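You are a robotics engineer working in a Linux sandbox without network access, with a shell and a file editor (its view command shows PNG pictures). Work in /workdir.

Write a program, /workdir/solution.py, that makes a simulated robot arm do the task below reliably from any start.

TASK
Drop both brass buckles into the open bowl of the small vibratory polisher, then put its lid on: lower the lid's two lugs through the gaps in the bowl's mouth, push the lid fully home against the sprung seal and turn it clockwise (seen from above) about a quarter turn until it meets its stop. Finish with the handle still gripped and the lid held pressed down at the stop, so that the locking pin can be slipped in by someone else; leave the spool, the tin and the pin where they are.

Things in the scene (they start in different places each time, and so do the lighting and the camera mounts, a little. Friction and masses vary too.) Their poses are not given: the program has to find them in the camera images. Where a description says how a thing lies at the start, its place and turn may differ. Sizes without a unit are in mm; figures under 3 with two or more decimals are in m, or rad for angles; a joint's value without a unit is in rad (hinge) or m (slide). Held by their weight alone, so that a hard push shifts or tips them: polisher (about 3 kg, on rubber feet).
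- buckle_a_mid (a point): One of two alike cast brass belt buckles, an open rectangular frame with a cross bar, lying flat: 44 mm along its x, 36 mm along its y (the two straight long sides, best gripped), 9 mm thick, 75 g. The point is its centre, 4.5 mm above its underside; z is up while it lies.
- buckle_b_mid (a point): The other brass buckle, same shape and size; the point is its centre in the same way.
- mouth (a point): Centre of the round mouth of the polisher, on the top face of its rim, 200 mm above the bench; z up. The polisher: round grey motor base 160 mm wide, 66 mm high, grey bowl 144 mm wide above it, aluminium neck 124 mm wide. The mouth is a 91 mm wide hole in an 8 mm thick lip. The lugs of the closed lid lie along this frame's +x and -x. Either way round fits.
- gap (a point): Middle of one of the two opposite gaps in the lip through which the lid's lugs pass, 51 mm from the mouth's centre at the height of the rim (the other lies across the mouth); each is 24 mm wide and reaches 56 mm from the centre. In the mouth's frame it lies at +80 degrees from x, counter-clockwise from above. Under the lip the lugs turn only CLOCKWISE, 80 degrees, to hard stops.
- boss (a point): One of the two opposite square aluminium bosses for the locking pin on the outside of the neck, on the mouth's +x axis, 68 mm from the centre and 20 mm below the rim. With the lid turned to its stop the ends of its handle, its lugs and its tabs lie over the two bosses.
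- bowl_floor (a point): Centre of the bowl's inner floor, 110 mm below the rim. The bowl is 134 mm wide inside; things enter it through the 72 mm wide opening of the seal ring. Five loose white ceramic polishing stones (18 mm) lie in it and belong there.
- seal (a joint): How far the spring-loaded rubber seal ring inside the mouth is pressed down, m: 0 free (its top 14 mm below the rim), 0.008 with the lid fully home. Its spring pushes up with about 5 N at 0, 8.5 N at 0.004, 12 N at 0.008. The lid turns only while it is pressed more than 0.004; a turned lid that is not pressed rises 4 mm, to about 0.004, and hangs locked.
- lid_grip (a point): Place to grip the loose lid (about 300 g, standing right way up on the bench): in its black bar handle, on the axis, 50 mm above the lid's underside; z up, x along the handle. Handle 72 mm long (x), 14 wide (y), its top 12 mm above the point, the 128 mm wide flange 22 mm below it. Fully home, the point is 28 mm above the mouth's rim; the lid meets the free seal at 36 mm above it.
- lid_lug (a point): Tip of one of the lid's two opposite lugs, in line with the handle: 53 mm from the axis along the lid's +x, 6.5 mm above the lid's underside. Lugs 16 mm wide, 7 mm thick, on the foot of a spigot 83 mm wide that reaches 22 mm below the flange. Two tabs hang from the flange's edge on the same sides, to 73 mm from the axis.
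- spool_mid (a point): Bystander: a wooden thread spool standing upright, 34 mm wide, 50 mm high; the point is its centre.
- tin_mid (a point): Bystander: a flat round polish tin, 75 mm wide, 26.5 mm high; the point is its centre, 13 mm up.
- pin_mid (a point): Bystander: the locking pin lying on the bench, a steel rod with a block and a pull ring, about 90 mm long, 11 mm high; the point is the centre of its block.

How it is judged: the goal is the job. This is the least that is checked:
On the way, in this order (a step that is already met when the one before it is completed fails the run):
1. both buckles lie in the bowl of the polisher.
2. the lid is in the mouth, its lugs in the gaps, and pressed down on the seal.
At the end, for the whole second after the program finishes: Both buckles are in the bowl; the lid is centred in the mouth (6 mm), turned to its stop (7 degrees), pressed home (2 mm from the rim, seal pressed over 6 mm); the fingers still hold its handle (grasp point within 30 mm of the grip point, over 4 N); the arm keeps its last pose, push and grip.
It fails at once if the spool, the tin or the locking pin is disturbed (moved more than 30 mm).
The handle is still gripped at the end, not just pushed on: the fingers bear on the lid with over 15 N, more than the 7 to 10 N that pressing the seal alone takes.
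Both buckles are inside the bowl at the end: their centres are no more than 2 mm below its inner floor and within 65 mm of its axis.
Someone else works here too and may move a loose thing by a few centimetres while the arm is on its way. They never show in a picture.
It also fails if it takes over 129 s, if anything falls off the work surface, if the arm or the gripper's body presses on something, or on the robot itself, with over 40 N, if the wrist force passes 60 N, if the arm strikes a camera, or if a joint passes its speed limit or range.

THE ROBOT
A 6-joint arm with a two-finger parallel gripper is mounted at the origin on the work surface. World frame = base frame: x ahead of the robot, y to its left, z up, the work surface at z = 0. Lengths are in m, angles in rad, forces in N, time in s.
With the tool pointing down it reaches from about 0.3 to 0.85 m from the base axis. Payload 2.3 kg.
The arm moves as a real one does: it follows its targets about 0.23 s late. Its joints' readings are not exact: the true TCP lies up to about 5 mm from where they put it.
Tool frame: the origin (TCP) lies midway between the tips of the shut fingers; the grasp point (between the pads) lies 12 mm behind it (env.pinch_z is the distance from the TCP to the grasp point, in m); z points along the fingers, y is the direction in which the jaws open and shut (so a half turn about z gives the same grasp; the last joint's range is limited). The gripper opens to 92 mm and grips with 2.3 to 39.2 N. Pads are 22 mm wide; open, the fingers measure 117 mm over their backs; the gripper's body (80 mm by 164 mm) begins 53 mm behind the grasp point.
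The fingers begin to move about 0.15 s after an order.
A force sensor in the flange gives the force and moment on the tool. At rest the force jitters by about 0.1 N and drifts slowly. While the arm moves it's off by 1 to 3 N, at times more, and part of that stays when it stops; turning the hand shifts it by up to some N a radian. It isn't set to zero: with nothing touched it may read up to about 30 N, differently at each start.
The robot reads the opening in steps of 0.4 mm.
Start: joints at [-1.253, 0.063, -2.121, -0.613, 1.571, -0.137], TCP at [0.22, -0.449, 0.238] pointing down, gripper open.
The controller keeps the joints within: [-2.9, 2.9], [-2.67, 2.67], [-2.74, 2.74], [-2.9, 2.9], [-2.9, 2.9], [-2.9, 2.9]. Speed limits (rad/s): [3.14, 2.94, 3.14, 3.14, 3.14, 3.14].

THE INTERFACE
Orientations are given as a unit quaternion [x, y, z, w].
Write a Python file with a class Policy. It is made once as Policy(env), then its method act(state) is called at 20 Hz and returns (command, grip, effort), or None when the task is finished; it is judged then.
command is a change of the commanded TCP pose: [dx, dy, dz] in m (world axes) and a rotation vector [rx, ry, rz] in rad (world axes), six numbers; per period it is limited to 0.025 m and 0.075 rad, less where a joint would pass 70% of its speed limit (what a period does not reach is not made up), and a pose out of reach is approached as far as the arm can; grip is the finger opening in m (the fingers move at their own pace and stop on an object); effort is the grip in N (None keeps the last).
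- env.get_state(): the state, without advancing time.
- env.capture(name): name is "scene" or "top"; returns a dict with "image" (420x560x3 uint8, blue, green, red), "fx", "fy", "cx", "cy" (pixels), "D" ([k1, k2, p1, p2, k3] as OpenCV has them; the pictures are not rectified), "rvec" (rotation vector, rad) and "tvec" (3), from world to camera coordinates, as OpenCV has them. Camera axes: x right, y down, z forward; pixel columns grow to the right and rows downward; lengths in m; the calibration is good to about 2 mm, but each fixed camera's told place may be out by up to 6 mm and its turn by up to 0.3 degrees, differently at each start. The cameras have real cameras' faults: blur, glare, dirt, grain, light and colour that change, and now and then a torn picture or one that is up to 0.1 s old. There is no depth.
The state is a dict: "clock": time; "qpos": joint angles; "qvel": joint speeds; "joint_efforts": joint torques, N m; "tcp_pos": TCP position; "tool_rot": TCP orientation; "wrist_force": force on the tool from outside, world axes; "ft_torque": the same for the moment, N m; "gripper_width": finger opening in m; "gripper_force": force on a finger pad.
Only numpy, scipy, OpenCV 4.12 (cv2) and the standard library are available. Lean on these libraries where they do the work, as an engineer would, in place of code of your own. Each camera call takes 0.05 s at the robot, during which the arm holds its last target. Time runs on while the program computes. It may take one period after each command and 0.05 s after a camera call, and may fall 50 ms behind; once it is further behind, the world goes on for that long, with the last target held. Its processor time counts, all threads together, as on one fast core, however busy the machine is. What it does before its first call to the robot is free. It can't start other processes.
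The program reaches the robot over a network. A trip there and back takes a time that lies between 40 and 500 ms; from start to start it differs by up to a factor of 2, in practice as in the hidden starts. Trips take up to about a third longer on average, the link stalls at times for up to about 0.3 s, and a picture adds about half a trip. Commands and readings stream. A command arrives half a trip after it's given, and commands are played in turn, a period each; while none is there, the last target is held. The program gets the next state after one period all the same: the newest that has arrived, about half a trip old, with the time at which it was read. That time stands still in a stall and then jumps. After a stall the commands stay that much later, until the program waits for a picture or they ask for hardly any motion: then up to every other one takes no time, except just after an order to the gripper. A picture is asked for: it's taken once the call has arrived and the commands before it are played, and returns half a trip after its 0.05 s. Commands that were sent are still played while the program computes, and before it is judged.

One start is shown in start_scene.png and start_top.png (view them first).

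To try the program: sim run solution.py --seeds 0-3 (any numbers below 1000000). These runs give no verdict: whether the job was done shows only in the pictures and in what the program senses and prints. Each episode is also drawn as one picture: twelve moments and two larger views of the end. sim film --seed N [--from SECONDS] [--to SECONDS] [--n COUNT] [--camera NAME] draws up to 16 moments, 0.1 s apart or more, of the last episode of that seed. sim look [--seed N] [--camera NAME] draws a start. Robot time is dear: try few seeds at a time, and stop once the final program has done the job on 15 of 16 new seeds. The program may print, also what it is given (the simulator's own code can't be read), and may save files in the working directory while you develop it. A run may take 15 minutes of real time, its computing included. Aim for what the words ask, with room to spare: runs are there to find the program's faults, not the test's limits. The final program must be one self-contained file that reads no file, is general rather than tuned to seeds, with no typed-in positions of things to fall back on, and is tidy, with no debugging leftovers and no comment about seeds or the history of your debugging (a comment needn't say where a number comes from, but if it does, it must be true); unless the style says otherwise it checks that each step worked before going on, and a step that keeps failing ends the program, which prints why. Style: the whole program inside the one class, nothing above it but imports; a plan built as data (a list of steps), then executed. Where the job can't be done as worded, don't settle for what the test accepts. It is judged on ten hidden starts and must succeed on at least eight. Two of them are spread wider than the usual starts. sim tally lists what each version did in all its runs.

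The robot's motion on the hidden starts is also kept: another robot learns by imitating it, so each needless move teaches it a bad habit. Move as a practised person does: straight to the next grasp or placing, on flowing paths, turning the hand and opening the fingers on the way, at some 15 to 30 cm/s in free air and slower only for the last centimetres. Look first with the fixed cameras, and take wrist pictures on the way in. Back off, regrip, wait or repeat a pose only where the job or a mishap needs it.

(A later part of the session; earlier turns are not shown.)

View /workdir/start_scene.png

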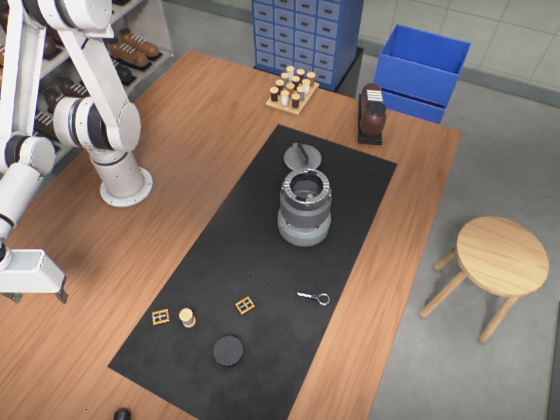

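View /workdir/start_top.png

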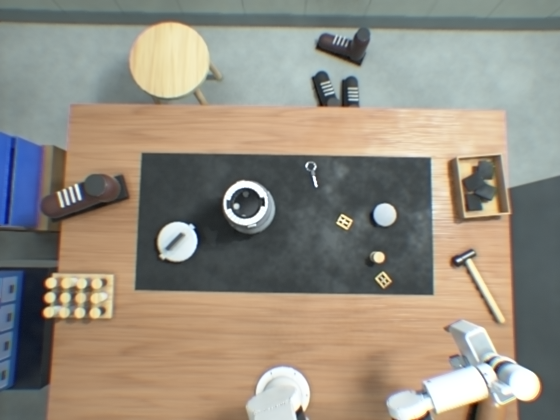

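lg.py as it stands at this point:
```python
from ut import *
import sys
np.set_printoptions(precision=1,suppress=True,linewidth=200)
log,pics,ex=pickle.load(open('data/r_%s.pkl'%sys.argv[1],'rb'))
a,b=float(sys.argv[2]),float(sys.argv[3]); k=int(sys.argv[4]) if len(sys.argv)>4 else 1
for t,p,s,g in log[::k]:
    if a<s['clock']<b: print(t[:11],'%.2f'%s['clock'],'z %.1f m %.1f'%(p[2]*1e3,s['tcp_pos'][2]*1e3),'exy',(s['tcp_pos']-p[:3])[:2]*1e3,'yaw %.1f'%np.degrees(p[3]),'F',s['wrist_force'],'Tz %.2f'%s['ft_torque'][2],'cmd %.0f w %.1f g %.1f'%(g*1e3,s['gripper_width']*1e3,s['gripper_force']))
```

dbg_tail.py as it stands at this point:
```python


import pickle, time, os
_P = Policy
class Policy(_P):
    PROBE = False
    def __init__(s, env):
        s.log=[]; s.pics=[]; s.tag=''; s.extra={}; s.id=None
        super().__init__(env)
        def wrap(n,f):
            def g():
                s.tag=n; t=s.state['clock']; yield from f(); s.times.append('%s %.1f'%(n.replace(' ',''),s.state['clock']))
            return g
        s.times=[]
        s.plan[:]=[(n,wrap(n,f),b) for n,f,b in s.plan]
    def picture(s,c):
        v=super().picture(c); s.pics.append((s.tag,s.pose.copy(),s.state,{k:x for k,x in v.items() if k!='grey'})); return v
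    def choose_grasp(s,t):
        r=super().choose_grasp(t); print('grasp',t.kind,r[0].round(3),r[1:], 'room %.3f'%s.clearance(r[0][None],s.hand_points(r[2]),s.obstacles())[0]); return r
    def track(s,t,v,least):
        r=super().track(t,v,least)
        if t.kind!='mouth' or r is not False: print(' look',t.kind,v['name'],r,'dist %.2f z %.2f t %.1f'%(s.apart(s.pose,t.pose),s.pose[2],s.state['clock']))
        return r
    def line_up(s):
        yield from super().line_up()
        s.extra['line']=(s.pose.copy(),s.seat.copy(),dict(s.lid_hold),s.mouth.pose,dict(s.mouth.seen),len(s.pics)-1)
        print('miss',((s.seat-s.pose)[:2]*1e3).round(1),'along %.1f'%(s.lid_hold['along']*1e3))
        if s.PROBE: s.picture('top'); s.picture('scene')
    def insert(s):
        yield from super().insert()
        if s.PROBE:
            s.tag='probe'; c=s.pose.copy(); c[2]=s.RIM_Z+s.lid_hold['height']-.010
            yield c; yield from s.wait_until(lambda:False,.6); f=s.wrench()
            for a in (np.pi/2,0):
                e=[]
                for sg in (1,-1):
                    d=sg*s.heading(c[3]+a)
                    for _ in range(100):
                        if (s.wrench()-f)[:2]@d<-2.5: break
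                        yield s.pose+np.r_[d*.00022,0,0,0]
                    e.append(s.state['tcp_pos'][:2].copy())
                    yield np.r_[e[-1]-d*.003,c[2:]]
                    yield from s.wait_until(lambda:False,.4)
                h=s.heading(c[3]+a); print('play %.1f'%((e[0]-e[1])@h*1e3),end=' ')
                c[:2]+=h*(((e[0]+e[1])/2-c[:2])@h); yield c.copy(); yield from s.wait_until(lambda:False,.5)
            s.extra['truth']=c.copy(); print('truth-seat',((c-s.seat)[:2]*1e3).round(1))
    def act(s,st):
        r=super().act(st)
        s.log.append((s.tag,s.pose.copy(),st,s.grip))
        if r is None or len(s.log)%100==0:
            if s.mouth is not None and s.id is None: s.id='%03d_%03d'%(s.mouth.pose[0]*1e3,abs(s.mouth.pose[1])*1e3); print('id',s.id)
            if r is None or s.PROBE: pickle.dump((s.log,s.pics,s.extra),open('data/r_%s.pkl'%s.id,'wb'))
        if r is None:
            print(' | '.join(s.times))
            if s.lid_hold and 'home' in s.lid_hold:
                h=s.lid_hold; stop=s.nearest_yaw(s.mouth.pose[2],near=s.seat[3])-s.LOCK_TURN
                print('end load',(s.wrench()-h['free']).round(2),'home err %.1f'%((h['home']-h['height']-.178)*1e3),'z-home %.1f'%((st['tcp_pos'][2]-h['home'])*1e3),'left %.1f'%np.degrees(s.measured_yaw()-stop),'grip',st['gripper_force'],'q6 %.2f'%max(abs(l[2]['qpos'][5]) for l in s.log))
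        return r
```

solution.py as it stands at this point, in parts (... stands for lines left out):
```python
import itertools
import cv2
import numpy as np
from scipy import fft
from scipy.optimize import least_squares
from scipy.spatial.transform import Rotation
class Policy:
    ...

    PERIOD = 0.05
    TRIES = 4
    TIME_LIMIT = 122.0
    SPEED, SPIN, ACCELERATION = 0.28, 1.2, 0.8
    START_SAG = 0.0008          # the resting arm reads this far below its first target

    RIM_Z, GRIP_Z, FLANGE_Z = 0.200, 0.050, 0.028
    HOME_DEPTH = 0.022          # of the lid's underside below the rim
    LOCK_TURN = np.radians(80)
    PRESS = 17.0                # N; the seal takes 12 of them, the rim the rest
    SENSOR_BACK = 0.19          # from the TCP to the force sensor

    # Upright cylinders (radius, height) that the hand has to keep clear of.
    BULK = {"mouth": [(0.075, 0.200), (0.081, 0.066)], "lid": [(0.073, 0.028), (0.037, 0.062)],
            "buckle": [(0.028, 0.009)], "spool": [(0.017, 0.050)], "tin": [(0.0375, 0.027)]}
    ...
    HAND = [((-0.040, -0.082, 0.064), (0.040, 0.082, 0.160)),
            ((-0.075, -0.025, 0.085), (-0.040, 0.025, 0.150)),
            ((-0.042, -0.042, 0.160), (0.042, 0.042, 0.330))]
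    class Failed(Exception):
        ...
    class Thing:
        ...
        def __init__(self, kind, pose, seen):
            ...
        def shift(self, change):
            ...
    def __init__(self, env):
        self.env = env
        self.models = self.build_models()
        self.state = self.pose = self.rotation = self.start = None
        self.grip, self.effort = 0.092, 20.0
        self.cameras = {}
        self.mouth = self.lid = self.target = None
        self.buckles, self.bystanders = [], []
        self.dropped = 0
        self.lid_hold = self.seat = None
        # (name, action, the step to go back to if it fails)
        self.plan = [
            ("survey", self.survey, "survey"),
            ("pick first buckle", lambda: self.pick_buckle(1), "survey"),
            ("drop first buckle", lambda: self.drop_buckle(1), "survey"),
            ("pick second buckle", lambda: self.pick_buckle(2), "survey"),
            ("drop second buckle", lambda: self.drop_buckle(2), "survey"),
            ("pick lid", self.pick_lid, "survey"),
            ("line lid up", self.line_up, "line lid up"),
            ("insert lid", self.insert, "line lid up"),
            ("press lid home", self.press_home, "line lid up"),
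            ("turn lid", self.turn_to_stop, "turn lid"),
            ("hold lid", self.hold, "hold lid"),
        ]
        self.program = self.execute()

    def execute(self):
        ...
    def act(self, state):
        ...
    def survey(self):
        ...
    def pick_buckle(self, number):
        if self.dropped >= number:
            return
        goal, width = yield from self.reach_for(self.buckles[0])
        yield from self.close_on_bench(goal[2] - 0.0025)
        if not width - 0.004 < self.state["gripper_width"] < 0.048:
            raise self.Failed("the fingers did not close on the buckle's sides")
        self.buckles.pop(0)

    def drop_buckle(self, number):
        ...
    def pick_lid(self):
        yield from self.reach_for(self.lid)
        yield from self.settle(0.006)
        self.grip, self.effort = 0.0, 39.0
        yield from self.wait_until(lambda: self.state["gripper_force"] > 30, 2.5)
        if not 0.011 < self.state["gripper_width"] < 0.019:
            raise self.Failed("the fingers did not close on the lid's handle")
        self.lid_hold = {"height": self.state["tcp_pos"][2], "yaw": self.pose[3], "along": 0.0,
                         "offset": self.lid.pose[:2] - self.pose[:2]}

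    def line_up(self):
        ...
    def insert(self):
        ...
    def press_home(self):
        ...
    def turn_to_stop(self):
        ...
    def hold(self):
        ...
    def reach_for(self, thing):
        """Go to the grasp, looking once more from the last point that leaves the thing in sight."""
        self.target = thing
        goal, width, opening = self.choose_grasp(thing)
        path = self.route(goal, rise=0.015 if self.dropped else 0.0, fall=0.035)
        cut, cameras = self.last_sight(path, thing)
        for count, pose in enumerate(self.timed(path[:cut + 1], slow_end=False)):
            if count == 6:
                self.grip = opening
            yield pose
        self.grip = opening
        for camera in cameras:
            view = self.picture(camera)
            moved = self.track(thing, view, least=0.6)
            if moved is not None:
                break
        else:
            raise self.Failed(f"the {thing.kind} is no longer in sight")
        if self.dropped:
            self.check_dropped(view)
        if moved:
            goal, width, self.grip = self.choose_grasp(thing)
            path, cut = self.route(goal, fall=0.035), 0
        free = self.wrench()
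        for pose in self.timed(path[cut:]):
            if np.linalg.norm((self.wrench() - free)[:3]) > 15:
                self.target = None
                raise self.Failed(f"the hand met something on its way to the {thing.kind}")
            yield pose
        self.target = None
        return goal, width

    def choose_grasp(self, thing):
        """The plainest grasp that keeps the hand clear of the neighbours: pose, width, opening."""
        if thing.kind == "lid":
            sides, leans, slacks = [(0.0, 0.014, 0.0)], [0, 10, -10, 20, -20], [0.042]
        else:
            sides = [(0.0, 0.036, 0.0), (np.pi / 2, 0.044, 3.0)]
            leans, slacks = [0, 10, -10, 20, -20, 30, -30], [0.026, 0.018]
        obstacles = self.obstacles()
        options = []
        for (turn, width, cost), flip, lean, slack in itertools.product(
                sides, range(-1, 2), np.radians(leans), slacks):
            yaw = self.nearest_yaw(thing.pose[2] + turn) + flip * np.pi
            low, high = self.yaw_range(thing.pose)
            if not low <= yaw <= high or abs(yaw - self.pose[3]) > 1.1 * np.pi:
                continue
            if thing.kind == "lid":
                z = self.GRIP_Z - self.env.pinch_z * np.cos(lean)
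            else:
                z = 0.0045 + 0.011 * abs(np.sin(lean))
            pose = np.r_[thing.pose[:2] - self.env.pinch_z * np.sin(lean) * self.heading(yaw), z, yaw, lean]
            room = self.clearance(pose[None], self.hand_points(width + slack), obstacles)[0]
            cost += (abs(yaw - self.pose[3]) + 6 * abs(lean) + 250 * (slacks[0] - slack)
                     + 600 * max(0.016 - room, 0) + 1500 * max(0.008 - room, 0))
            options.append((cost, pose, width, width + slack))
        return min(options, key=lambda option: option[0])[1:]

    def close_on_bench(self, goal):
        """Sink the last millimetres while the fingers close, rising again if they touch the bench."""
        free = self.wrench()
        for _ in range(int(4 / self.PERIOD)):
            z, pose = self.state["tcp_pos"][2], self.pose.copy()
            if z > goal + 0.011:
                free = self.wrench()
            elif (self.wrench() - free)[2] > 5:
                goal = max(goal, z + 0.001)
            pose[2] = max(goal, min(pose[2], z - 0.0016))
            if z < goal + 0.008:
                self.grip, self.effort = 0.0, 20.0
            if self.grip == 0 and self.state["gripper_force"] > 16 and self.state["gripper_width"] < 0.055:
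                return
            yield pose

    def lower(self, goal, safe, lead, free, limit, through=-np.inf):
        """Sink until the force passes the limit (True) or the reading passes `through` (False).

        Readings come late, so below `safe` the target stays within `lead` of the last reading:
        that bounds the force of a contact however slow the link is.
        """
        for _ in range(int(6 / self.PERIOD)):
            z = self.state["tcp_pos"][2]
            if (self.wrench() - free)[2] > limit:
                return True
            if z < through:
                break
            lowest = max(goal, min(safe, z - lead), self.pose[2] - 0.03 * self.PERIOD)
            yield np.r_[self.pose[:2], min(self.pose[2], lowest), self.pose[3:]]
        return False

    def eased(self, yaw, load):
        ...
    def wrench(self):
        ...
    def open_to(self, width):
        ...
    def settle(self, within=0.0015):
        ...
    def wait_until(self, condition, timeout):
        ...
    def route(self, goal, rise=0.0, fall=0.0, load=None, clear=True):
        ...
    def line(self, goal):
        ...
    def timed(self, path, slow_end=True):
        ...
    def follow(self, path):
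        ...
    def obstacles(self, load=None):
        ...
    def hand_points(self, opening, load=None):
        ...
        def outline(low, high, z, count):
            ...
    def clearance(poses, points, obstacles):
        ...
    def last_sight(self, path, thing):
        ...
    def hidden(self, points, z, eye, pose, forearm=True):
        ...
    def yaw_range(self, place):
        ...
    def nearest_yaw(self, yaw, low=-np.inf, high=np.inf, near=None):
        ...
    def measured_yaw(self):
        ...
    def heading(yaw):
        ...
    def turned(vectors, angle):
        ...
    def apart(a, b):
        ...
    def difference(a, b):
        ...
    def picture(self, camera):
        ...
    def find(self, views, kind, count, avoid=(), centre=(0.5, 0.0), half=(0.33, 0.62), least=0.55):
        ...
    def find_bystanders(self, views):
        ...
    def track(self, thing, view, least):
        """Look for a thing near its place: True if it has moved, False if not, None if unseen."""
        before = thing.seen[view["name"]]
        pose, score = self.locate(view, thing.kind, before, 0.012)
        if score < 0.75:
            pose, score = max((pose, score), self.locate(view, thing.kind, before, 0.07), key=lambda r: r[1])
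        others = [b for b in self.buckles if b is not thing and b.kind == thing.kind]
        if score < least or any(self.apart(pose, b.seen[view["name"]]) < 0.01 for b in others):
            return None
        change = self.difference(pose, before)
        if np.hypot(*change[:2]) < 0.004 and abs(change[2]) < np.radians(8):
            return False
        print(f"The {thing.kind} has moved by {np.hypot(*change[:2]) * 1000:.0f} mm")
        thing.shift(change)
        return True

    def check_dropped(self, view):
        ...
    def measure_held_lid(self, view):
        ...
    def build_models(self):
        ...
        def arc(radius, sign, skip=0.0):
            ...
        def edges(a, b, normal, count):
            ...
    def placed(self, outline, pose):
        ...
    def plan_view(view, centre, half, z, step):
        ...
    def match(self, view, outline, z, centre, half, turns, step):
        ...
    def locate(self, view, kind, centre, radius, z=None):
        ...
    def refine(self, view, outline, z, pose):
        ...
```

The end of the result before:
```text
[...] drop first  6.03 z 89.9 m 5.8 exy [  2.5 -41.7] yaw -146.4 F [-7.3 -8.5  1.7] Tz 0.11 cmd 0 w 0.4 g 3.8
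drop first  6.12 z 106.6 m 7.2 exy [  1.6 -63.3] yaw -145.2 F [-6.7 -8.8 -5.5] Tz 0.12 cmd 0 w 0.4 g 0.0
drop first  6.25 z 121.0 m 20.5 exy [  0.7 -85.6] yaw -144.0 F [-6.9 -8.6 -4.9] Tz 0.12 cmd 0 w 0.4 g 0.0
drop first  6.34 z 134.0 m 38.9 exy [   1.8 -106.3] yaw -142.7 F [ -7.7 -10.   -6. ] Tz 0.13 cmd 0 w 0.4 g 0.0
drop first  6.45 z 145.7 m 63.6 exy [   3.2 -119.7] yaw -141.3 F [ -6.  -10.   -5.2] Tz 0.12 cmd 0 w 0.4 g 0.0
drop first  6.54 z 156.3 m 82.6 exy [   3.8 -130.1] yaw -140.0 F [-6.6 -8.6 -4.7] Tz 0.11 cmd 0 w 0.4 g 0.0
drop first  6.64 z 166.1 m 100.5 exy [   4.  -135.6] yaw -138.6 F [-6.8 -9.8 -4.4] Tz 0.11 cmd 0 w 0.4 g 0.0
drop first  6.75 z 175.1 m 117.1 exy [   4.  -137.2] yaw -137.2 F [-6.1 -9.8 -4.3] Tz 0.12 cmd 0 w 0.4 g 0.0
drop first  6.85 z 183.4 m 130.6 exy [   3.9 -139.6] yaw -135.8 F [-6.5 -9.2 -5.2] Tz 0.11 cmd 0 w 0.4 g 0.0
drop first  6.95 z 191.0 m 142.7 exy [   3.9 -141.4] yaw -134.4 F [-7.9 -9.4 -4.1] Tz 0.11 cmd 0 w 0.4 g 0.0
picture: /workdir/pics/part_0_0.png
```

```bash
cd /workdir; python3 - <<'E'
s=open('solution.py').read()
a=s.index('    def close_on_bench'); b=s.index('    def lower(')
s=s[:a]+'''    def sink_to_bench(self):
        """Feel for the bench: the arm's height is less sure than a buckle is thick."""
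        corner = 0.011 * abs(np.sin(self.pose[4]))
        yield from self.wait_until(lambda: self.state["tcp_pos"][2] < self.pose[2] + 0.012, 1.5)
        lowest = corner + self.LOWEST
        touched = yield from self.lower(lowest - 0.001, self.pose[2], 0.0016, self.wrench(), 4.0,
                                        through=lowest + 0.0005)
        z = self.state["tcp_pos"][2]
        if touched:
            if z - corner > 0.0065:
                raise self.Failed("a finger came down on something")
            yield np.r_[self.pose[:2], z + 0.0008, self.pose[3:]]
        self.bench = z - corner
        return touched

    def close(self, effort):
        """Close the fingers and return their opening once they hold still."""
        self.grip, self.effort = 0.0, effort
        widths = []
        for _ in range(int(2.5 / self.PERIOD)):
            yield self.pose
            if self.state["gripper_force"] > 0.8 * effort or self.state["gripper_width"] < 0.004:
                widths.append(self.state["gripper_width"])
                if len(widths) >= 3 and np.ptp(widths[-3:]) < 0.0006:
                    break
        return self.state["gripper_width"]

'''+s[b:]
s=s.replace('''        goal, width = yield from self.reach_for(self.buckles[0])
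        yield from self.close_on_bench(goal[2] - 0.0025)
        if not width - 0.004 < self.state["gripper_width"] < 0.048:
''','''        yield from self.reach_for(self.buckles[0])
        yield from self.sink_to_bench()
        width = yield from self.close(20.0)
        if not 0.033 < width < 0.048:
''')
s=s.replace('''        self.grip, self.effort = 0.0, 39.0
        yield from self.wait_until(lambda: self.state["gripper_force"] > 30, 2.5)
        if not 0.011 < self.state["gripper_width"] < 0.019:
            raise self.Failed("the fingers did''','''        width = yield from self.close(39.0)
        if not 0.011 < width < 0.019:
            raise self.Failed("the fingers did''')
s=s.replace("z = 0.0045 + 0.011","z = min(0.004, self.bench + 0.002) + 0.011")
s=s.replace("        self.dropped = 0\n","        self.dropped = 0\n        self.bench = 0.002          # the lowest reading known to be clear of the bench\n")
s=s.replace("    RIM_Z, GRIP_Z","    LOWEST = -0.007\n    RIM_Z, GRIP_Z")
s=s.replace("if np.hypot(*change[:2]) < 0.004 and abs(change[2]) < np.radians(8):","if np.hypot(*change[:2]) < 0.004 and (abs(change[2]) < np.radians(8) or score < 0.9):")
s=s.replace("        self.target = None\n        return goal, width\n","        self.target = None\n")
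s=s.replace("goal, width, opening = self.choose","goal, opening = self.choose").replace("goal, width, self.grip = self.choose","goal, self.grip = self.choose").replace("options.append((cost, pose, width, width + slack))","options.append((cost, pose, width + slack))").replace("neighbours: pose, width, opening","neighbours: pose and opening")
open('solution.py','w').write(s)
d=open('dbg_tail.py').read()
d=d.replace("s.hand_points(r[2])","s.hand_points(r[1])").replace("    def line_up(s):","""    def sink_to_bench(s):
        t=s.state['clock']; r=yield from super().sink_to_bench(); print(' bench',r,'%.1f'%(s.bench*1e3),'took %.1f'%(s.state['clock']-t))
    def line_up(s):""")
open('dbg_tail.py','w').write(d)
E
cat solution.py dbg_tail.py | sed 's/PROBE = False/PROBE = True/' > dbg.py; sim run dbg.py --seeds 1-2
```

```text
seed 1: ran (50.58 s, 0.48 s of it while the program computed)
  peaks (forces smoothed over 0.04 s; joint_speed as a share of its limit): {'wrist_N': 31.27, 'joint_speed': 0.48}
  printed:
    grasp buckle [ 0.533 -0.282  0.004 -2.593  0.   ] (0.062,) room 0.041
     look buckle scene False dist 0.07 z 0.10 t 3.0
    id 525_329
     bench True -2.4 took 3.2
    grasp buckle [ 0.492 -0.107 -0.    -1.272  0.   ] (0.062,) room 0.033
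     look buckle scene False dist 0.02 z 0.06 t 14.8
     bench True -2.1 took 1.6
    grasp lid [ 0.477  0.094  0.039 -0.922  0.   ] (0.056,) room 0.074
     look lid scene False dist 0.00 z 0.11 t 23.6
    miss [-0.4  0.9] along -0.5
    play 8.3 play 6.1 truth-seat [-1.5 -3.5]
    Done: the lid is held home at its stop.
    survey 0.7 | pickfirstbuckle 8.2 | dropfirstbuckle 12.3 | picksecondbuckle 18.1 | dropsecondbuckle 21.7 | picklid 25.8 | linelidup 31.0 | insertlid 43.0 | presslidhome 45.5 | turnlid 48.4 | holdlid 49.0
    end load [ 5.99 -0.18 14.43  0.26  1.98  0.34] home err -0.5 z-home -0.1 left -0.7 grip 39.10534858703613 q6 2.48
seed 2: ran (49.56 s, 0.41 s of it while the program computed)
  peaks (forces smoothed over 0.04 s; joint_speed as a share of its limit): {'wrist_N': 27.42, 'joint_speed': 0.46}; upsets: ['buckle_a was moved 19 mm at 8.9 s']
  printed:
    grasp buckle [ 0.509 -0.317  0.004 -1.257  0.   ] (0.062,) room 0.027
     look buckle scene False dist 0.06 z 0.10 t 2.8
    id 654_075
     bench True -2.5 took 3.3
    grasp buckle [ 0.527 -0.09  -0.001  0.09   0.   ] (0.062,) room 0.013
    The buckle has moved by 19 mm
     look buckle scene True dist 0.02 z 0.13 t 13.7
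    grasp buckle [ 0.544 -0.099 -0.001  0.09   0.   ] (0.062,) room 0.013
     bench True -2.3 took 1.7
    grasp lid [ 0.428  0.284  0.039 -0.405  0.   ] (0.056,) room 0.170
     look lid scene False dist 0.01 z 0.10 t 22.6
    miss [-2.1 -2.9] along 0.2
    play 8.6 play 6.0 truth-seat [ 0.4 -0.2]
    'hold lid' failed: the lid is pressed with only 12 N; going back to 'hold lid'
    Done: the lid is held home at its stop.
    survey 0.6 | pickfirstbuckle 8.0 | dropfirstbuckle 11.7 | picksecondbuckle 17.3 | dropsecondbuckle 20.6 | picklid 24.7 | linelidup 28.9 | insertlid 41.0 | presslidhome 43.7 | turnlid 46.6 | holdlid 48.0
    end load [-3.18 -6.8  15.79  0.43  0.44  0.35] home err -0.5 z-home -0.2 left -0.6 grip 39.09581780433655 q6 1.27
seed 1 drawn, picture: /workdir/pics/film_18_1.png
seed 2 drawn, picture: /workdir/pics/film_18_2.png
2 run
```

View /workdir/pics/film_18_2.png

```bash
cd /workdir; python3 lg.py 654_075 40.5 49 2; sim run dbg.py --seeds 102,104,122,130,116,120
```

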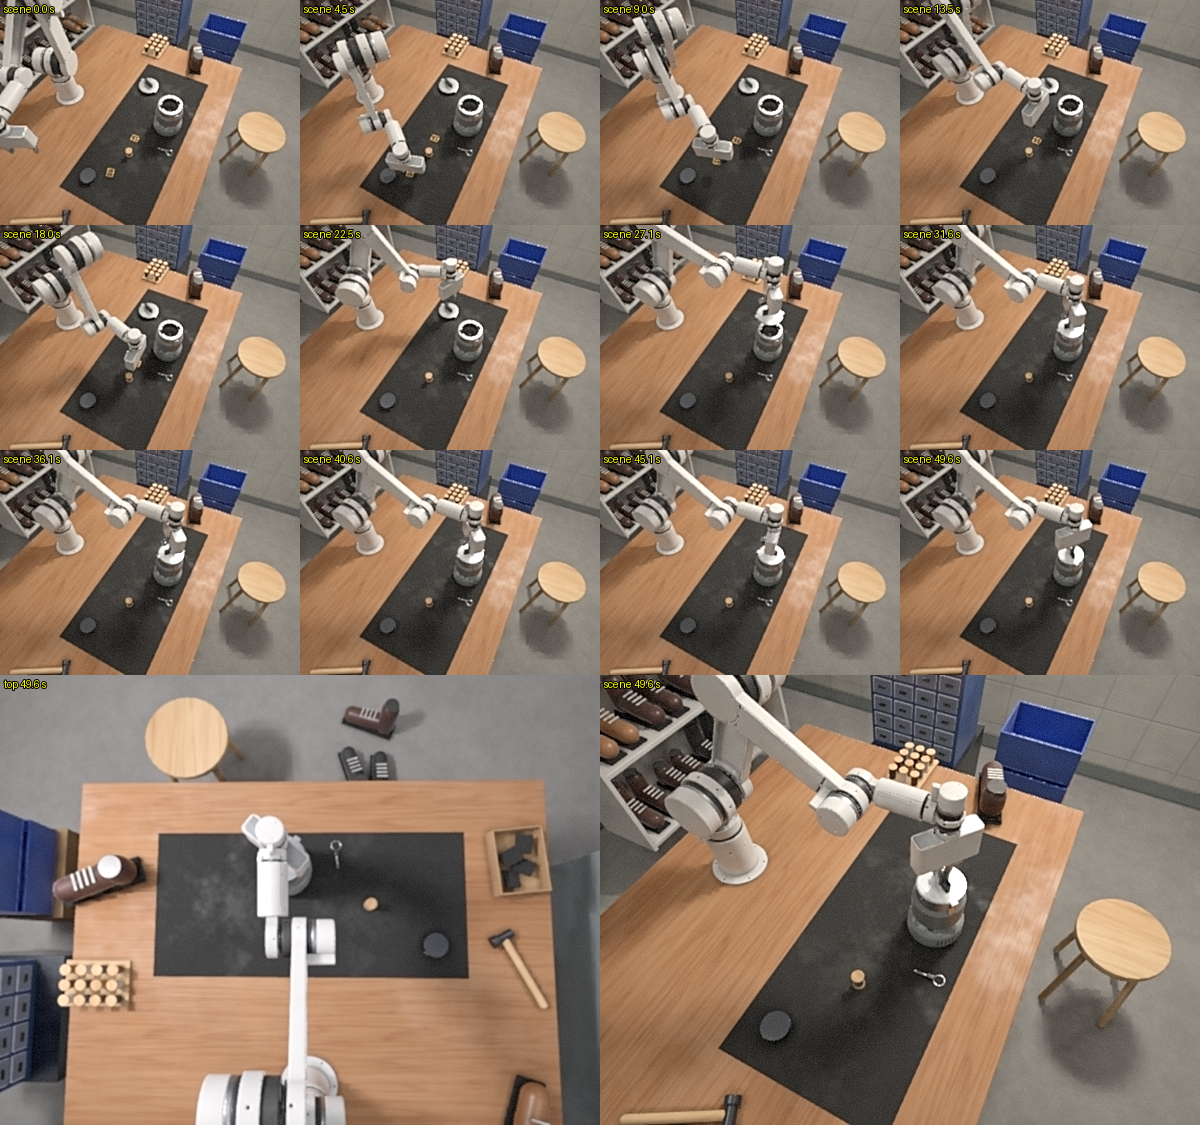

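```text
probe 40.56 z 228.5 m 229.2 exy [-1.2 -3. ] yaw 42.8 F [ -1.1   1.5 -18.5] Tz -0.05 cmd 0 w 13.8 g 39.0
probe 40.66 z 228.5 m 228.7 exy [-0.1 -3.1] yaw 42.8 F [ -2.   -0.  -18.9] Tz -0.03 cmd 0 w 13.8 g 39.0
probe 40.76 z 228.5 m 228.3 exy [ 0.3 -2.8] yaw 42.8 F [ -2.3  -0.1 -18.4] Tz -0.04 cmd 0 w 13.8 g 39.0
probe 40.85 z 228.5 m 228.3 exy [ 0.4 -2.3] yaw 42.8 F [ -2.4  -0.4 -18.7] Tz -0.04 cmd 0 w 13.8 g 39.0
probe 40.95 z 228.5 m 228.3 exy [ 0.4 -1.6] yaw 42.8 F [ -1.8  -0.3 -18.9] Tz -0.03 cmd 0 w 13.8 g 39.0
press lid h 41.05 z 227.0 m 228.4 exy [ 0.4 -1. ] yaw 42.8 F [ -1.9  -0.7 -18.8] Tz -0.03 cmd 0 w 13.8 g 39.0
press lid h 41.14 z 224.0 m 228.4 exy [ 0.3 -0.7] yaw 42.8 F [ -2.   -1.1 -18.3] Tz -0.03 cmd 0 w 13.8 g 39.0
press lid h 41.25 z 221.0 m 228.4 exy [ 0.3 -0.6] yaw 42.8 F [ -2.   -1.1 -18.4] Tz -0.04 cmd 0 w 13.8 g 39.0
press lid h 41.35 z 218.0 m 228.4 exy [ 0.3 -0.5] yaw 42.8 F [ -1.9  -1.  -18.5] Tz -0.03 cmd 0 w 13.8 g 39.0
press lid h 41.45 z 216.5 m 228.4 exy [ 0.3 -0.5] yaw 42.8 F [ -1.8  -1.1 -18.4] Tz -0.03 cmd 0 w 13.8 g 39.0
press lid h 41.56 z 216.5 m 228.1 exy [ 0.4 -0.5] yaw 42.8 F [ -1.6  -1.5 -18.3] Tz -0.03 cmd 0 w 13.8 g 39.0
press lid h 41.66 z 216.5 m 225.9 exy [ 0.4 -0.5] yaw 42.8 F [ -2.3  -1.  -18. ] Tz -0.03 cmd 0 w 13.8 g 39.0
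press lid h 41.76 z 216.5 m 222.8 exy [ 0.5 -0.5] yaw 42.8 F [ -4.6  -0.9 -12.6] Tz -0.00 cmd 0 w 13.8 g 39.0
press lid h 41.84 z 216.5 m 220.8 exy [ 0.7 -0.5] yaw 42.8 F [ -5.4  -1.4 -11.4] Tz 0.01 cmd 0 w 13.8 g 39.0
press lid h 41.94 z 215.9 m 218.9 exy [ 0.7 -0.5] yaw 42.8 F [-5.5 -0.8 -9.6] Tz 0.02 cmd 0 w 13.8 g 39.0
press lid h 42.04 z 215.2 m 218.2 exy [ 0.7 -0.5] yaw 42.8 F [-6.  -1.  -8.4] Tz 0.02 cmd 0 w 13.8 g 39.0
press lid h 42.16 z 215.1 m 218.1 exy [ 0.7 -0.5] yaw 42.8 F [-6.4 -1.4 -8.4] Tz 0.01 cmd 0 w 13.8 g 39.0
press lid h 42.23 z 215.1 m 218.1 exy [ 0.8 -0.5] yaw 42.8 F [-6.7 -1.2 -8.3] Tz 0.02 cmd 0 w 13.8 g 39.0
press lid h 42.36 z 215.0 m 218.0 exy [ 0.8 -0.5] yaw 42.8 F [-6.7 -1.2 -7.7] Tz 0.01 cmd 0 w 13.8 g 39.0
press lid h 42.46 z 214.6 m 217.6 exy [ 0.8 -0.5] yaw 42.8 F [-6.4 -1.4 -7.5] Tz 0.02 cmd 0 w 13.8 g 39.0
press lid h 42.54 z 214.2 m 217.2 exy [ 0.8 -0.5] yaw 42.8 F [-6.9 -1.5 -7.2] Tz 0.01 cmd 0 w 13.8 g 39.0
press lid h 42.64 z 213.9 m 216.9 exy [ 0.8 -0.5] yaw 42.8 F [-6.8 -1.8 -6.6] Tz 0.01 cmd 0 w 13.8 g 39.0
press lid h 42.76 z 213.8 m 216.8 exy [ 0.8 -0.5] yaw 42.8 F [-7.3 -1.6 -6.9] Tz 0.01 cmd 0 w 13.8 g 39.1
press lid h 42.86 z 213.7 m 216.7 exy [ 0.9 -0.5] yaw 42.8 F [-6.5 -1.8 -6.5] Tz 0.01 cmd 0 w 13.8 g 39.1
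press lid h 42.95 z 213.5 m 216.5 exy [ 1.  -0.4] yaw 42.8 F [-7.2 -2.2 -6.7] Tz 0.00 cmd 0 w 13.8 g 39.1
press lid h 43.06 z 213.2 m 216.2 exy [ 1.  -0.4] yaw 42.8 F [-7.2 -1.7 -6.3] Tz -0.00 cmd 0 w 13.8 g 39.1
press lid h 43.16 z 213.1 m 216.1 exy [ 1.  -0.4] yaw 42.8 F [-8.3 -2.  -5. ] Tz 0.01 cmd 0 w 13.8 g 39.1
press lid h 43.23 z 213.1 m 216.1 exy [ 1.1 -0.4] yaw 42.8 F [-8.2 -2.  -5. ] Tz 0.00 cmd 0 w 13.8 g 39.1
press lid h 43.36 z 213.0 m 216.1 exy [ 1.1 -0.4] yaw 42.8 F [-7.9 -2.  -5.2] Tz 0.01 cmd 0 w 13.8 g 39.1
press lid h 43.45 z 213.0 m 216.0 exy [ 1.2 -0.4] yaw 42.8 F [-8.  -1.5 -3.9] Tz 0.03 cmd 0 w 13.8 g 39.1
press lid h 43.55 z 213.0 m 216.0 exy [ 1.4 -0.4] yaw 42.8 F [-8.1 -1.8 -3.1] Tz 0.02 cmd 0 w 13.8 g 39.1
turn lid 43.66 z 213.8 m 216.0 exy [ 1.5 -0.4] yaw 42.4 F [-8.3 -1.7 -2.5] Tz 0.03 cmd 0 w 13.8 g 39.1
turn lid 43.76 z 213.8 m 216.0 exy [ 1.5 -0.4] yaw 40.7 F [-8.1 -1.8 -2.6] Tz 0.04 cmd 0 w 13.8 g 39.1
turn lid 43.80 z 213.8 m 216.0 exy [ 1.6 -0.4] yaw 37.6 F [-8.3 -1.5 -2.7] Tz 0.03 cmd 0 w 13.8 g 39.1
turn lid 43.80 z 213.8 m 216.0 exy [ 1.7 -0.4] yaw 33.3 F [-8.3 -1.5 -2.7] Tz 0.03 cmd 0 w 13.8 g 39.1
turn lid 44.05 z 213.8 m 216.0 exy [ 1.7 -0.4] yaw 28.7 F [-8.2 -1.7 -2.7] Tz 0.06 cmd 0 w 13.8 g 39.1
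turn lid 44.16 z 213.8 m 216.0 exy [ 1.8 -0.4] yaw 24.1 F [-8.1 -1.8 -3. ] Tz 0.13 cmd 0 w 13.8 g 39.1
turn lid 44.26 z 213.8 m 216.0 exy [ 1.8 -0.4] yaw 19.5 F [-6.9 -1.6 -3.5] Tz 0.22 cmd 0 w 13.8 g 39.1
turn lid 44.35 z 213.8 m 216.1 exy [ 1.9 -0.5] yaw 14.9 F [-4.2 -1.4 -3.6] Tz 0.20 cmd 0 w 13.8 g 39.1
turn lid 44.46 z 213.8 m 216.1 exy [ 1.9 -0.5] yaw 10.4 F [-3.5 -2.3 -3.1] Tz 0.19 cmd 0 w 13.8 g 39.1
turn lid 44.56 z 213.8 m 216.1 exy [ 1.9 -0.5] yaw 5.8 F [-3.8 -2.  -4.6] Tz 0.19 cmd 0 w 13.8 g 39.1
turn lid 44.66 z 213.8 m 216.1 exy [ 1.9 -0.5] yaw 1.2 F [-3.  -1.6 -4.6] Tz 0.19 cmd 0 w 13.8 g 39.1
turn lid 44.75 z 213.8 m 216.1 exy [ 2.  -0.6] yaw -3.4 F [-2.4 -1.9 -5.2] Tz 0.18 cmd 0 w 13.8 g 39.0
turn lid 44.85 z 213.8 m 216.1 exy [ 2.  -0.6] yaw -8.0 F [-2.5 -1.7 -5.7] Tz 0.16 cmd 0 w 13.8 g 39.0
turn lid 44.96 z 213.8 m 216.1 exy [ 2.  -0.6] yaw -12.6 F [-2.1 -2.3 -6. ] Tz 0.17 cmd 0 w 13.8 g 39.0
turn lid 45.04 z 213.8 m 216.1 exy [ 2.  -0.7] yaw -17.1 F [-1.9 -2.1 -6.6] Tz 0.18 cmd 0 w 13.8 g 39.0
turn lid 45.16 z 213.8 m 216.1 exy [ 1.9 -0.6] yaw -21.7 F [-1.4 -1.9 -6.8] Tz 0.19 cmd 0 w 13.8 g 39.0
turn lid 45.26 z 213.8 m 216.1 exy [ 1.9 -0.5] yaw -26.3 F [-2.5 -3.3 -6.4] Tz 0.17 cmd 0 w 13.8 g 39.0
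turn lid 45.36 z 213.8 m 216.1 exy [ 1.9 -0.5] yaw -30.0 F [-1.1 -1.2 -6.7] Tz 0.19 cmd 0 w 13.8 g 39.0
turn lid 45.46 z 213.8 m 216.1 exy [ 1.9 -0.5] yaw -32.6 F [-1.2 -1.7 -6.7] Tz 0.19 cmd 0 w 13.8 g 39.0
turn lid 45.49 z 213.8 m 216.1 exy [ 1.9 -0.5] yaw -34.5 F [-1.3 -2.6 -7.6] Tz 0.20 cmd 0 w 13.8 g 39.0
turn lid 45.66 z 213.8 m 216.1 exy [ 1.9 -0.4] yaw -35.9 F [-0.4 -2.9 -6.8] Tz 0.20 cmd 0 w 13.8 g 39.0
turn lid 45.73 z 213.8 m 216.1 exy [ 1.9 -0.5] yaw -36.9 F [ 0.1 -3.2 -7.5] Tz 0.21 cmd 0 w 13.8 g 39.0
turn lid 45.84 z 213.8 m 216.1 exy [ 1.8 -0.5] yaw -37.6 F [-1.2 -2.1 -6.9] Tz 0.21 cmd 0 w 13.8 g 39.0
turn lid 45.93 z 213.8 m 216.1 exy [ 1.8 -0.5] yaw -37.7 F [-0.4 -2.6 -7. ] Tz 0.22 cmd 0 w 13.8 g 39.0
turn lid 46.04 z 213.8 m 216.1 exy [ 1.8 -0.5] yaw -37.7 F [-0.  -4.  -6.9] Tz 0.23 cmd 0 w 13.8 g 39.0
turn lid 46.16 z 213.8 m 216.1 exy [ 1.8 -0.5] yaw -37.7 F [-0.4 -3.8 -6.2] Tz 0.22 cmd 0 w 13.8 g 39.0
turn lid 46.26 z 213.8 m 216.1 exy [ 1.8 -0.5] yaw -37.7 F [-0.3 -4.2 -6.8] Tz 0.23 cmd 0 w 13.8 g 39.0
turn lid 46.36 z 213.8 m 216.1 exy [ 1.8 -0.6] yaw -38.1 F [-0.  -3.5 -6.9] Tz 0.22 cmd 0 w 13.8 g 39.0
turn lid 46.46 z 213.8 m 216.1 exy [ 1.8 -0.6] yaw -38.8 F [-0.5 -4.5 -6.6] Tz 0.37 cmd 0 w 13.8 g 39.1
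turn lid 46.55 z 213.8 m 216.0 exy [ 1.8 -0.7] yaw -39.4 F [-2.4 -4.8 -6.9] Tz 0.49 cmd 0 w 13.8 g 39.1
hold lid 46.65 z 213.8 m 216.0 exy [ 1.8 -0.8] yaw -37.9 F [-3.5 -5.  -7.2] Tz 0.53 cmd 0 w 13.8 g 39.2
hold lid 46.75 z 213.8 m 216.0 exy [ 1.8 -0.8] yaw -37.9 F [-4.4 -5.5 -6.7] Tz 0.58 cmd 0 w 13.8 g 39.2
hold lid 46.85 z 213.8 m 216.0 exy [ 1.8 -0.9] yaw -37.9 F [-5.3 -6.4 -6.6] Tz 0.66 cmd 0 w 13.8 g 39.3
hold lid 46.95 z 213.8 m 215.9 exy [ 1.8 -1. ] yaw -37.9 F [-5.9 -7.6 -6. ] Tz 0.74 cmd 0 w 13.8 g 39.4
hold lid 47.05 z 213.8 m 215.9 exy [ 1.9 -0.9] yaw -37.9 F [-5.7 -7.7 -5.5] Tz 0.66 cmd 0 w 13.8 g 39.3
hold lid 47.16 z 213.8 m 215.9 exy [ 1.9 -0.8] yaw -37.9 F [-6.7 -7.5 -6.2] Tz 0.50 cmd 0 w 13.8 g 39.2
hold lid 47.25 z 213.8 m 215.9 exy [ 2.  -0.7] yaw -37.9 F [-6.8 -6.9 -5.9] Tz 0.43 cmd 0 w 13.8 g 39.1
hold lid 47.35 z 213.0 m 215.9 exy [ 2.  -0.7] yaw -37.9 F [-5.9 -7.5 -5.8] Tz 0.38 cmd 0 w 13.8 g 39.1
hold lid 47.43 z 213.0 m 215.9 exy [ 2.  -0.6] yaw -37.9 F [-5.4 -7.3 -5. ] Tz 0.36 cmd 0 w 13.8 g 39.1
hold lid 47.54 z 213.0 m 215.9 exy [ 2.  -0.5] yaw -37.9 F [-5.6 -7.6 -5.2] Tz 0.35 cmd 0 w 13.8 g 39.1
hold lid 47.66 z 213.0 m 215.8 exy [ 2.  -0.4] yaw -37.9 F [-5.  -7.4 -4.5] Tz 0.33 cmd 0 w 13.8 g 39.1
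hold lid 47.76 z 213.0 m 215.8 exy [ 2.  -0.4] yaw -37.9 F [-4.7 -7.3 -2.9] Tz 0.33 cmd 0 w 13.8 g 39.1
hold lid 47.85 z 213.0 m 215.8 exy [ 2.1 -0.3] yaw -37.9 F [-4.7 -7.2 -2.6] Tz 0.31 cmd 0 w 13.8 g 39.1
hold lid 47.94 z 213.0 m 215.8 exy [ 2.1 -0.2] yaw -37.9 F [-4.9 -7.4 -2.4] Tz 0.31 cmd 0 w 13.8 g 39.1
seed 102: ran (51.74 s, 0.31 s of it while the program computed)
  peaks (forces smoothed over 0.04 s; joint_speed as a share of its limit): {'wrist_N': 27.33, 'joint_speed': 0.36}; upsets: ['buckle_a was moved 26 mm at 2.4 s']
  printed:
    grasp buckle [ 0.532 -0.321  0.004 -1.336  0.   ] (0.062,) room 0.026
    The buckle has moved by 26 mm
     look buckle scene True dist 0.05 z 0.10 t 3.0
    grasp buckle [ 0.507 -0.313  0.004  0.239  0.   ] (0.06999999999999999,) room 0.018
    id 564_005
     bench True -2.4 took 3.6
    grasp buckle [ 0.572 -0.116  0.005  0.833 -0.524] (0.05399999999999999,) room 0.007
     look buckle scene False dist 0.01 z 0.15 t 16.0
     bench True -3.0 took 2.3
    grasp lid [0.574 0.323 0.039 2.111 0.   ] (0.056,) room 0.161
     look lid scene False dist 0.02 z 0.10 t 26.2
    miss [-2.5  0.4] along 1.8
    play 8.8 play 5.8 truth-seat [ 0.4 -0.7]
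    Done: the lid is held home at its stop.
    survey 0.8 | pickfirstbuckle 9.6 | dropfirstbuckle 13.2 | picksecondbuckle 20.3 | dropsecondbuckle 24.1 | picklid 28.5 | linelidup 32.9 | insertlid 44.8 | presslidhome 46.7 | turnlid 49.5 | holdlid 50.1
    end load [-4.93 -9.1  16.55 -0.17  0.66  0.54] home err -0.1 z-home 0.2 left 0.3 grip 39.13631021976471 q6 1.70
seed 104: ran (48.03 s, 0.36 s of it while the program computed)
  peaks (forces smoothed over 0.04 s; joint_speed as a share of its limit): {'wrist_N': 32.8, 'joint_speed': 0.44}
  printed:
    grasp buckle [ 0.435 -0.271  0.004 -0.617  0.   ] (0.062,) room 0.018
     look buckle scene False dist 0.02 z 0.07 t 2.8
    id 572_034
     bench True -2.2 took 3.0
    grasp buckle [ 0.613 -0.158  0.004  1.433 -0.349] (0.062,) room 0.020
     look buckle scene False dist 0.01 z 0.19 t 13.3
     bench True -3.1 took 2.0
    grasp lid [0.477 0.301 0.039 2.093 0.   ] (0.056,) room 0.189
     look lid top False dist 0.25 z 0.23 t 22.1
    miss [-2.4 -1.5] along 0.5
    play 8.6 play 5.9 truth-seat [0.4 0. ]
    Done: the lid is held home at its stop.
    survey 0.6 | pickfirstbuckle 7.4 | dropfirstbuckle 10.6 | picksecondbuckle 17.4 | dropsecondbuckle 20.9 | picklid 25.3 | linelidup 29.3 | insertlid 40.9 | presslidhome 42.7 | turnlid 45.8 | holdlid 46.5
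    end load [ 3.51 -2.11 13.94  0.49  1.15  0.81] home err -0.5 z-home 0.4 left -1.5 grip 39.23795521259308 q6 1.93
seed 122: ran (49.33 s, 0.38 s of it while the program computed)
  peaks (forces smoothed over 0.04 s; joint_speed as a share of its limit): {'wrist_N': 20.1, 'joint_speed': 0.5}; upsets: ['buckle_a was moved 25 mm at 12.9 s']
  printed:
    grasp buckle [ 0.479 -0.369  0.004 -0.649  0.   ] (0.06999999999999999,) room 0.041
     look buckle scene False dist 0.02 z 0.07 t 2.9
    id 493_006
     bench True -2.6 took 3.4
    grasp buckle [ 0.592 -0.064  0.005 -0.163  0.524] (0.062,) room 0.010
    The buckle has moved by 25 mm
     look buckle scene True dist 0.03 z 0.17 t 13.2
    grasp buckle [ 0.589 -0.089  0.005 -0.162  0.524] (0.062,) room 0.019
     bench True -3.0 took 2.0
    grasp lid [ 0.511  0.238  0.039 -1.241  0.   ] (0.056,) room 0.105
     look lid scene False dist 0.00 z 0.11 t 22.8
    miss [-0.4  3.4] along -1.9
    play 8.7 play 6.0 truth-seat [ 0.1 -1. ]
    'hold lid' failed: the lid is pressed with only 13 N; going back to 'hold lid'
    Done: the lid is held home at its stop.
    survey 0.7 | pickfirstbuckle 8.0 | dropfirstbuckle 11.6 | picksecondbuckle 17.3 | dropsecondbuckle 20.8 | picklid 24.9 | linelidup 29.6 | insertlid 41.3 | presslidhome 43.0 | turnlid 46.3 | holdlid 47.6
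    end load [-1.27 -4.53 15.3   0.28  0.84  0.47] home err -0.2 z-home -0.2 left -1.8 grip 39.07171010971069 q6 1.56
seed 130: ran (55.36 s, 0.38 s of it while the program computed)
  peaks (forces smoothed over 0.04 s; joint_speed as a share of its limit): {'wrist_N': 53.41, 'joint_speed': 0.48}; upsets: ['buckle_a was moved 34 mm at 2.2 s']
  printed:
    grasp buckle [ 0.341 -0.29   0.004 -2.173  0.   ] (0.062,) room 0.020
    The buckle has moved by 34 mm
     look buckle scene True dist 0.07 z 0.10 t 3.0
    grasp buckle [ 0.369 -0.272  0.004 -2.17   0.   ] (0.062,) room 0.023
    id 347_408
     bench True -1.7 took 3.6
    grasp buckle [ 0.525 -0.245  0.    -0.796  0.   ] (0.062,) room 0.041
     look buckle scene False dist 0.02 z 0.06 t 16.7
     bench True -2.5 took 2.4
    grasp lid [ 0.491  0.031  0.039 -1.029  0.   ] (0.056,) room 0.245
     look lid scene False dist 0.02 z 0.10 t 28.0
    miss [ 1.4 -3.6] along 2.1
    play 8.6 play 6.0 truth-seat [ 1.1 -0.5]
    Done: the lid is held home at its stop.
    survey 0.9 | pickfirstbuckle 8.6 | dropfirstbuckle 13.3 | picksecondbuckle 20.8 | dropsecondbuckle 25.6 | picklid 30.4 | linelidup 35.6 | insertlid 47.9 | presslidhome 50.2 | turnlid 53.0 | holdlid 53.7
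    end load [  0.26 -11.28  16.96   0.49   0.99   0.7 ] home err -0.5 z-home -0.2 left 0.1 grip 39.2857164144516 q6 2.46
seed 116: ran (54.14 s, 0.58 s of it while the program computed)
  peaks (forces smoothed over 0.04 s; joint_speed as a share of its limit): {'wrist_N': 33.56, 'joint_speed': 0.45}
  printed:
    grasp buckle [ 0.388 -0.451  0.004 -2.561  0.   ] (0.062,) room 0.032
     look buckle scene False dist 0.03 z 0.09 t 3.4
    id 643_051
     bench True -2.4 took 3.9
    grasp buckle [ 0.488 -0.22  -0.    -1.905  0.   ] (0.062,) room 0.012
     look buckle scene False dist 0.03 z 0.09 t 15.6
     bench True -2.1 took 1.9
    grasp lid [0.473 0.282 0.039 0.255 0.   ] (0.056,) room 0.115
     look lid scene False dist 0.02 z 0.11 t 25.7
    miss [ 1.  -2.9] along -0.4
    play 8.5 play 6.2 truth-seat [-0.5 -0.6]
    'hold lid' failed: the lid is pressed with only 13 N; going back to 'hold lid'
    Done: the lid is held home at its stop.
    survey 0.9 | pickfirstbuckle 9.2 | dropfirstbuckle 13.4 | picksecondbuckle 19.5 | dropsecondbuckle 23.1 | picklid 28.1 | linelidup 32.6 | insertlid 45.4 | presslidhome 48.5 | turnlid 51.2 | holdlid 52.5
    end load [-3.79 -1.92 13.81  0.98 -0.32 -0.16] home err -0.4 z-home 0.4 left 2.7 grip 39.044029712677 q6 2.48
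seed 120: ran (56.64 s, 1.18 s of it while the program computed)
  peaks (forces smoothed over 0.04 s; joint_speed as a share of its limit): {'wrist_N': 26.65, 'joint_speed': 0.36}
  printed:
    grasp buckle [ 0.544 -0.391  0.004 -1.233  0.   ] (0.062,) room 0.066
     look buckle scene False dist 0.06 z 0.10 t 3.6
    id 580_066
     bench True -2.8 took 3.2
    grasp buckle [ 0.471 -0.275 -0.001 -0.507  0.   ] (0.06999999999999999,) room 0.036
     look buckle scene False dist 0.01 z 0.07 t 14.8
     bench True -2.3 took 1.5
    grasp lid [0.493 0.387 0.039 0.827 0.   ] (0.056,) room 0.160
     look lid scene False dist 0.01 z 0.11 t 23.4
    miss [-3.   3.1] along -1.2
    play 8.7 play 6.1 truth-seat [-0.2 -0.5]
    'turn lid' failed: the lid jammed 79 degrees before its stop; going back to 'turn lid'
    'turn lid' failed: the lid jammed 80 degrees before its stop; going back to 'turn lid'
    'turn lid' failed: the lid jammed 81 degrees before its stop; going back to 'turn lid'
    Giving up: 'turn lid' keeps failing: the lid jammed 82 degrees before its stop
    survey 0.6 | pickfirstbuckle 8.7 | dropfirstbuckle 12.3 | picksecondbuckle 17.9 | dropsecondbuckle 21.4 | picklid 25.6 | linelidup 29.7 | insertlid 41.5 | presslidhome 43.5
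    end load [-5.8   0.13 22.06  0.33  0.45 -0.89] home err 0.1 z-home -0.3 left 83.6 grip 39.99359607696533 q6 1.70
seed 102 drawn, picture: /workdir/pics/film_24_102.png
seed 104 drawn, picture: /workdir/pics/film_24_104.png
seed 116 drawn, picture: /workdir/pics/film_24_116.png
seed 120 drawn, picture: /workdir/pics/film_24_120.png
seed 122 drawn, picture: /workdir/pics/film_24_122.png
seed 130 drawn, picture: /workdir/pics/film_24_130.png
6 run
```

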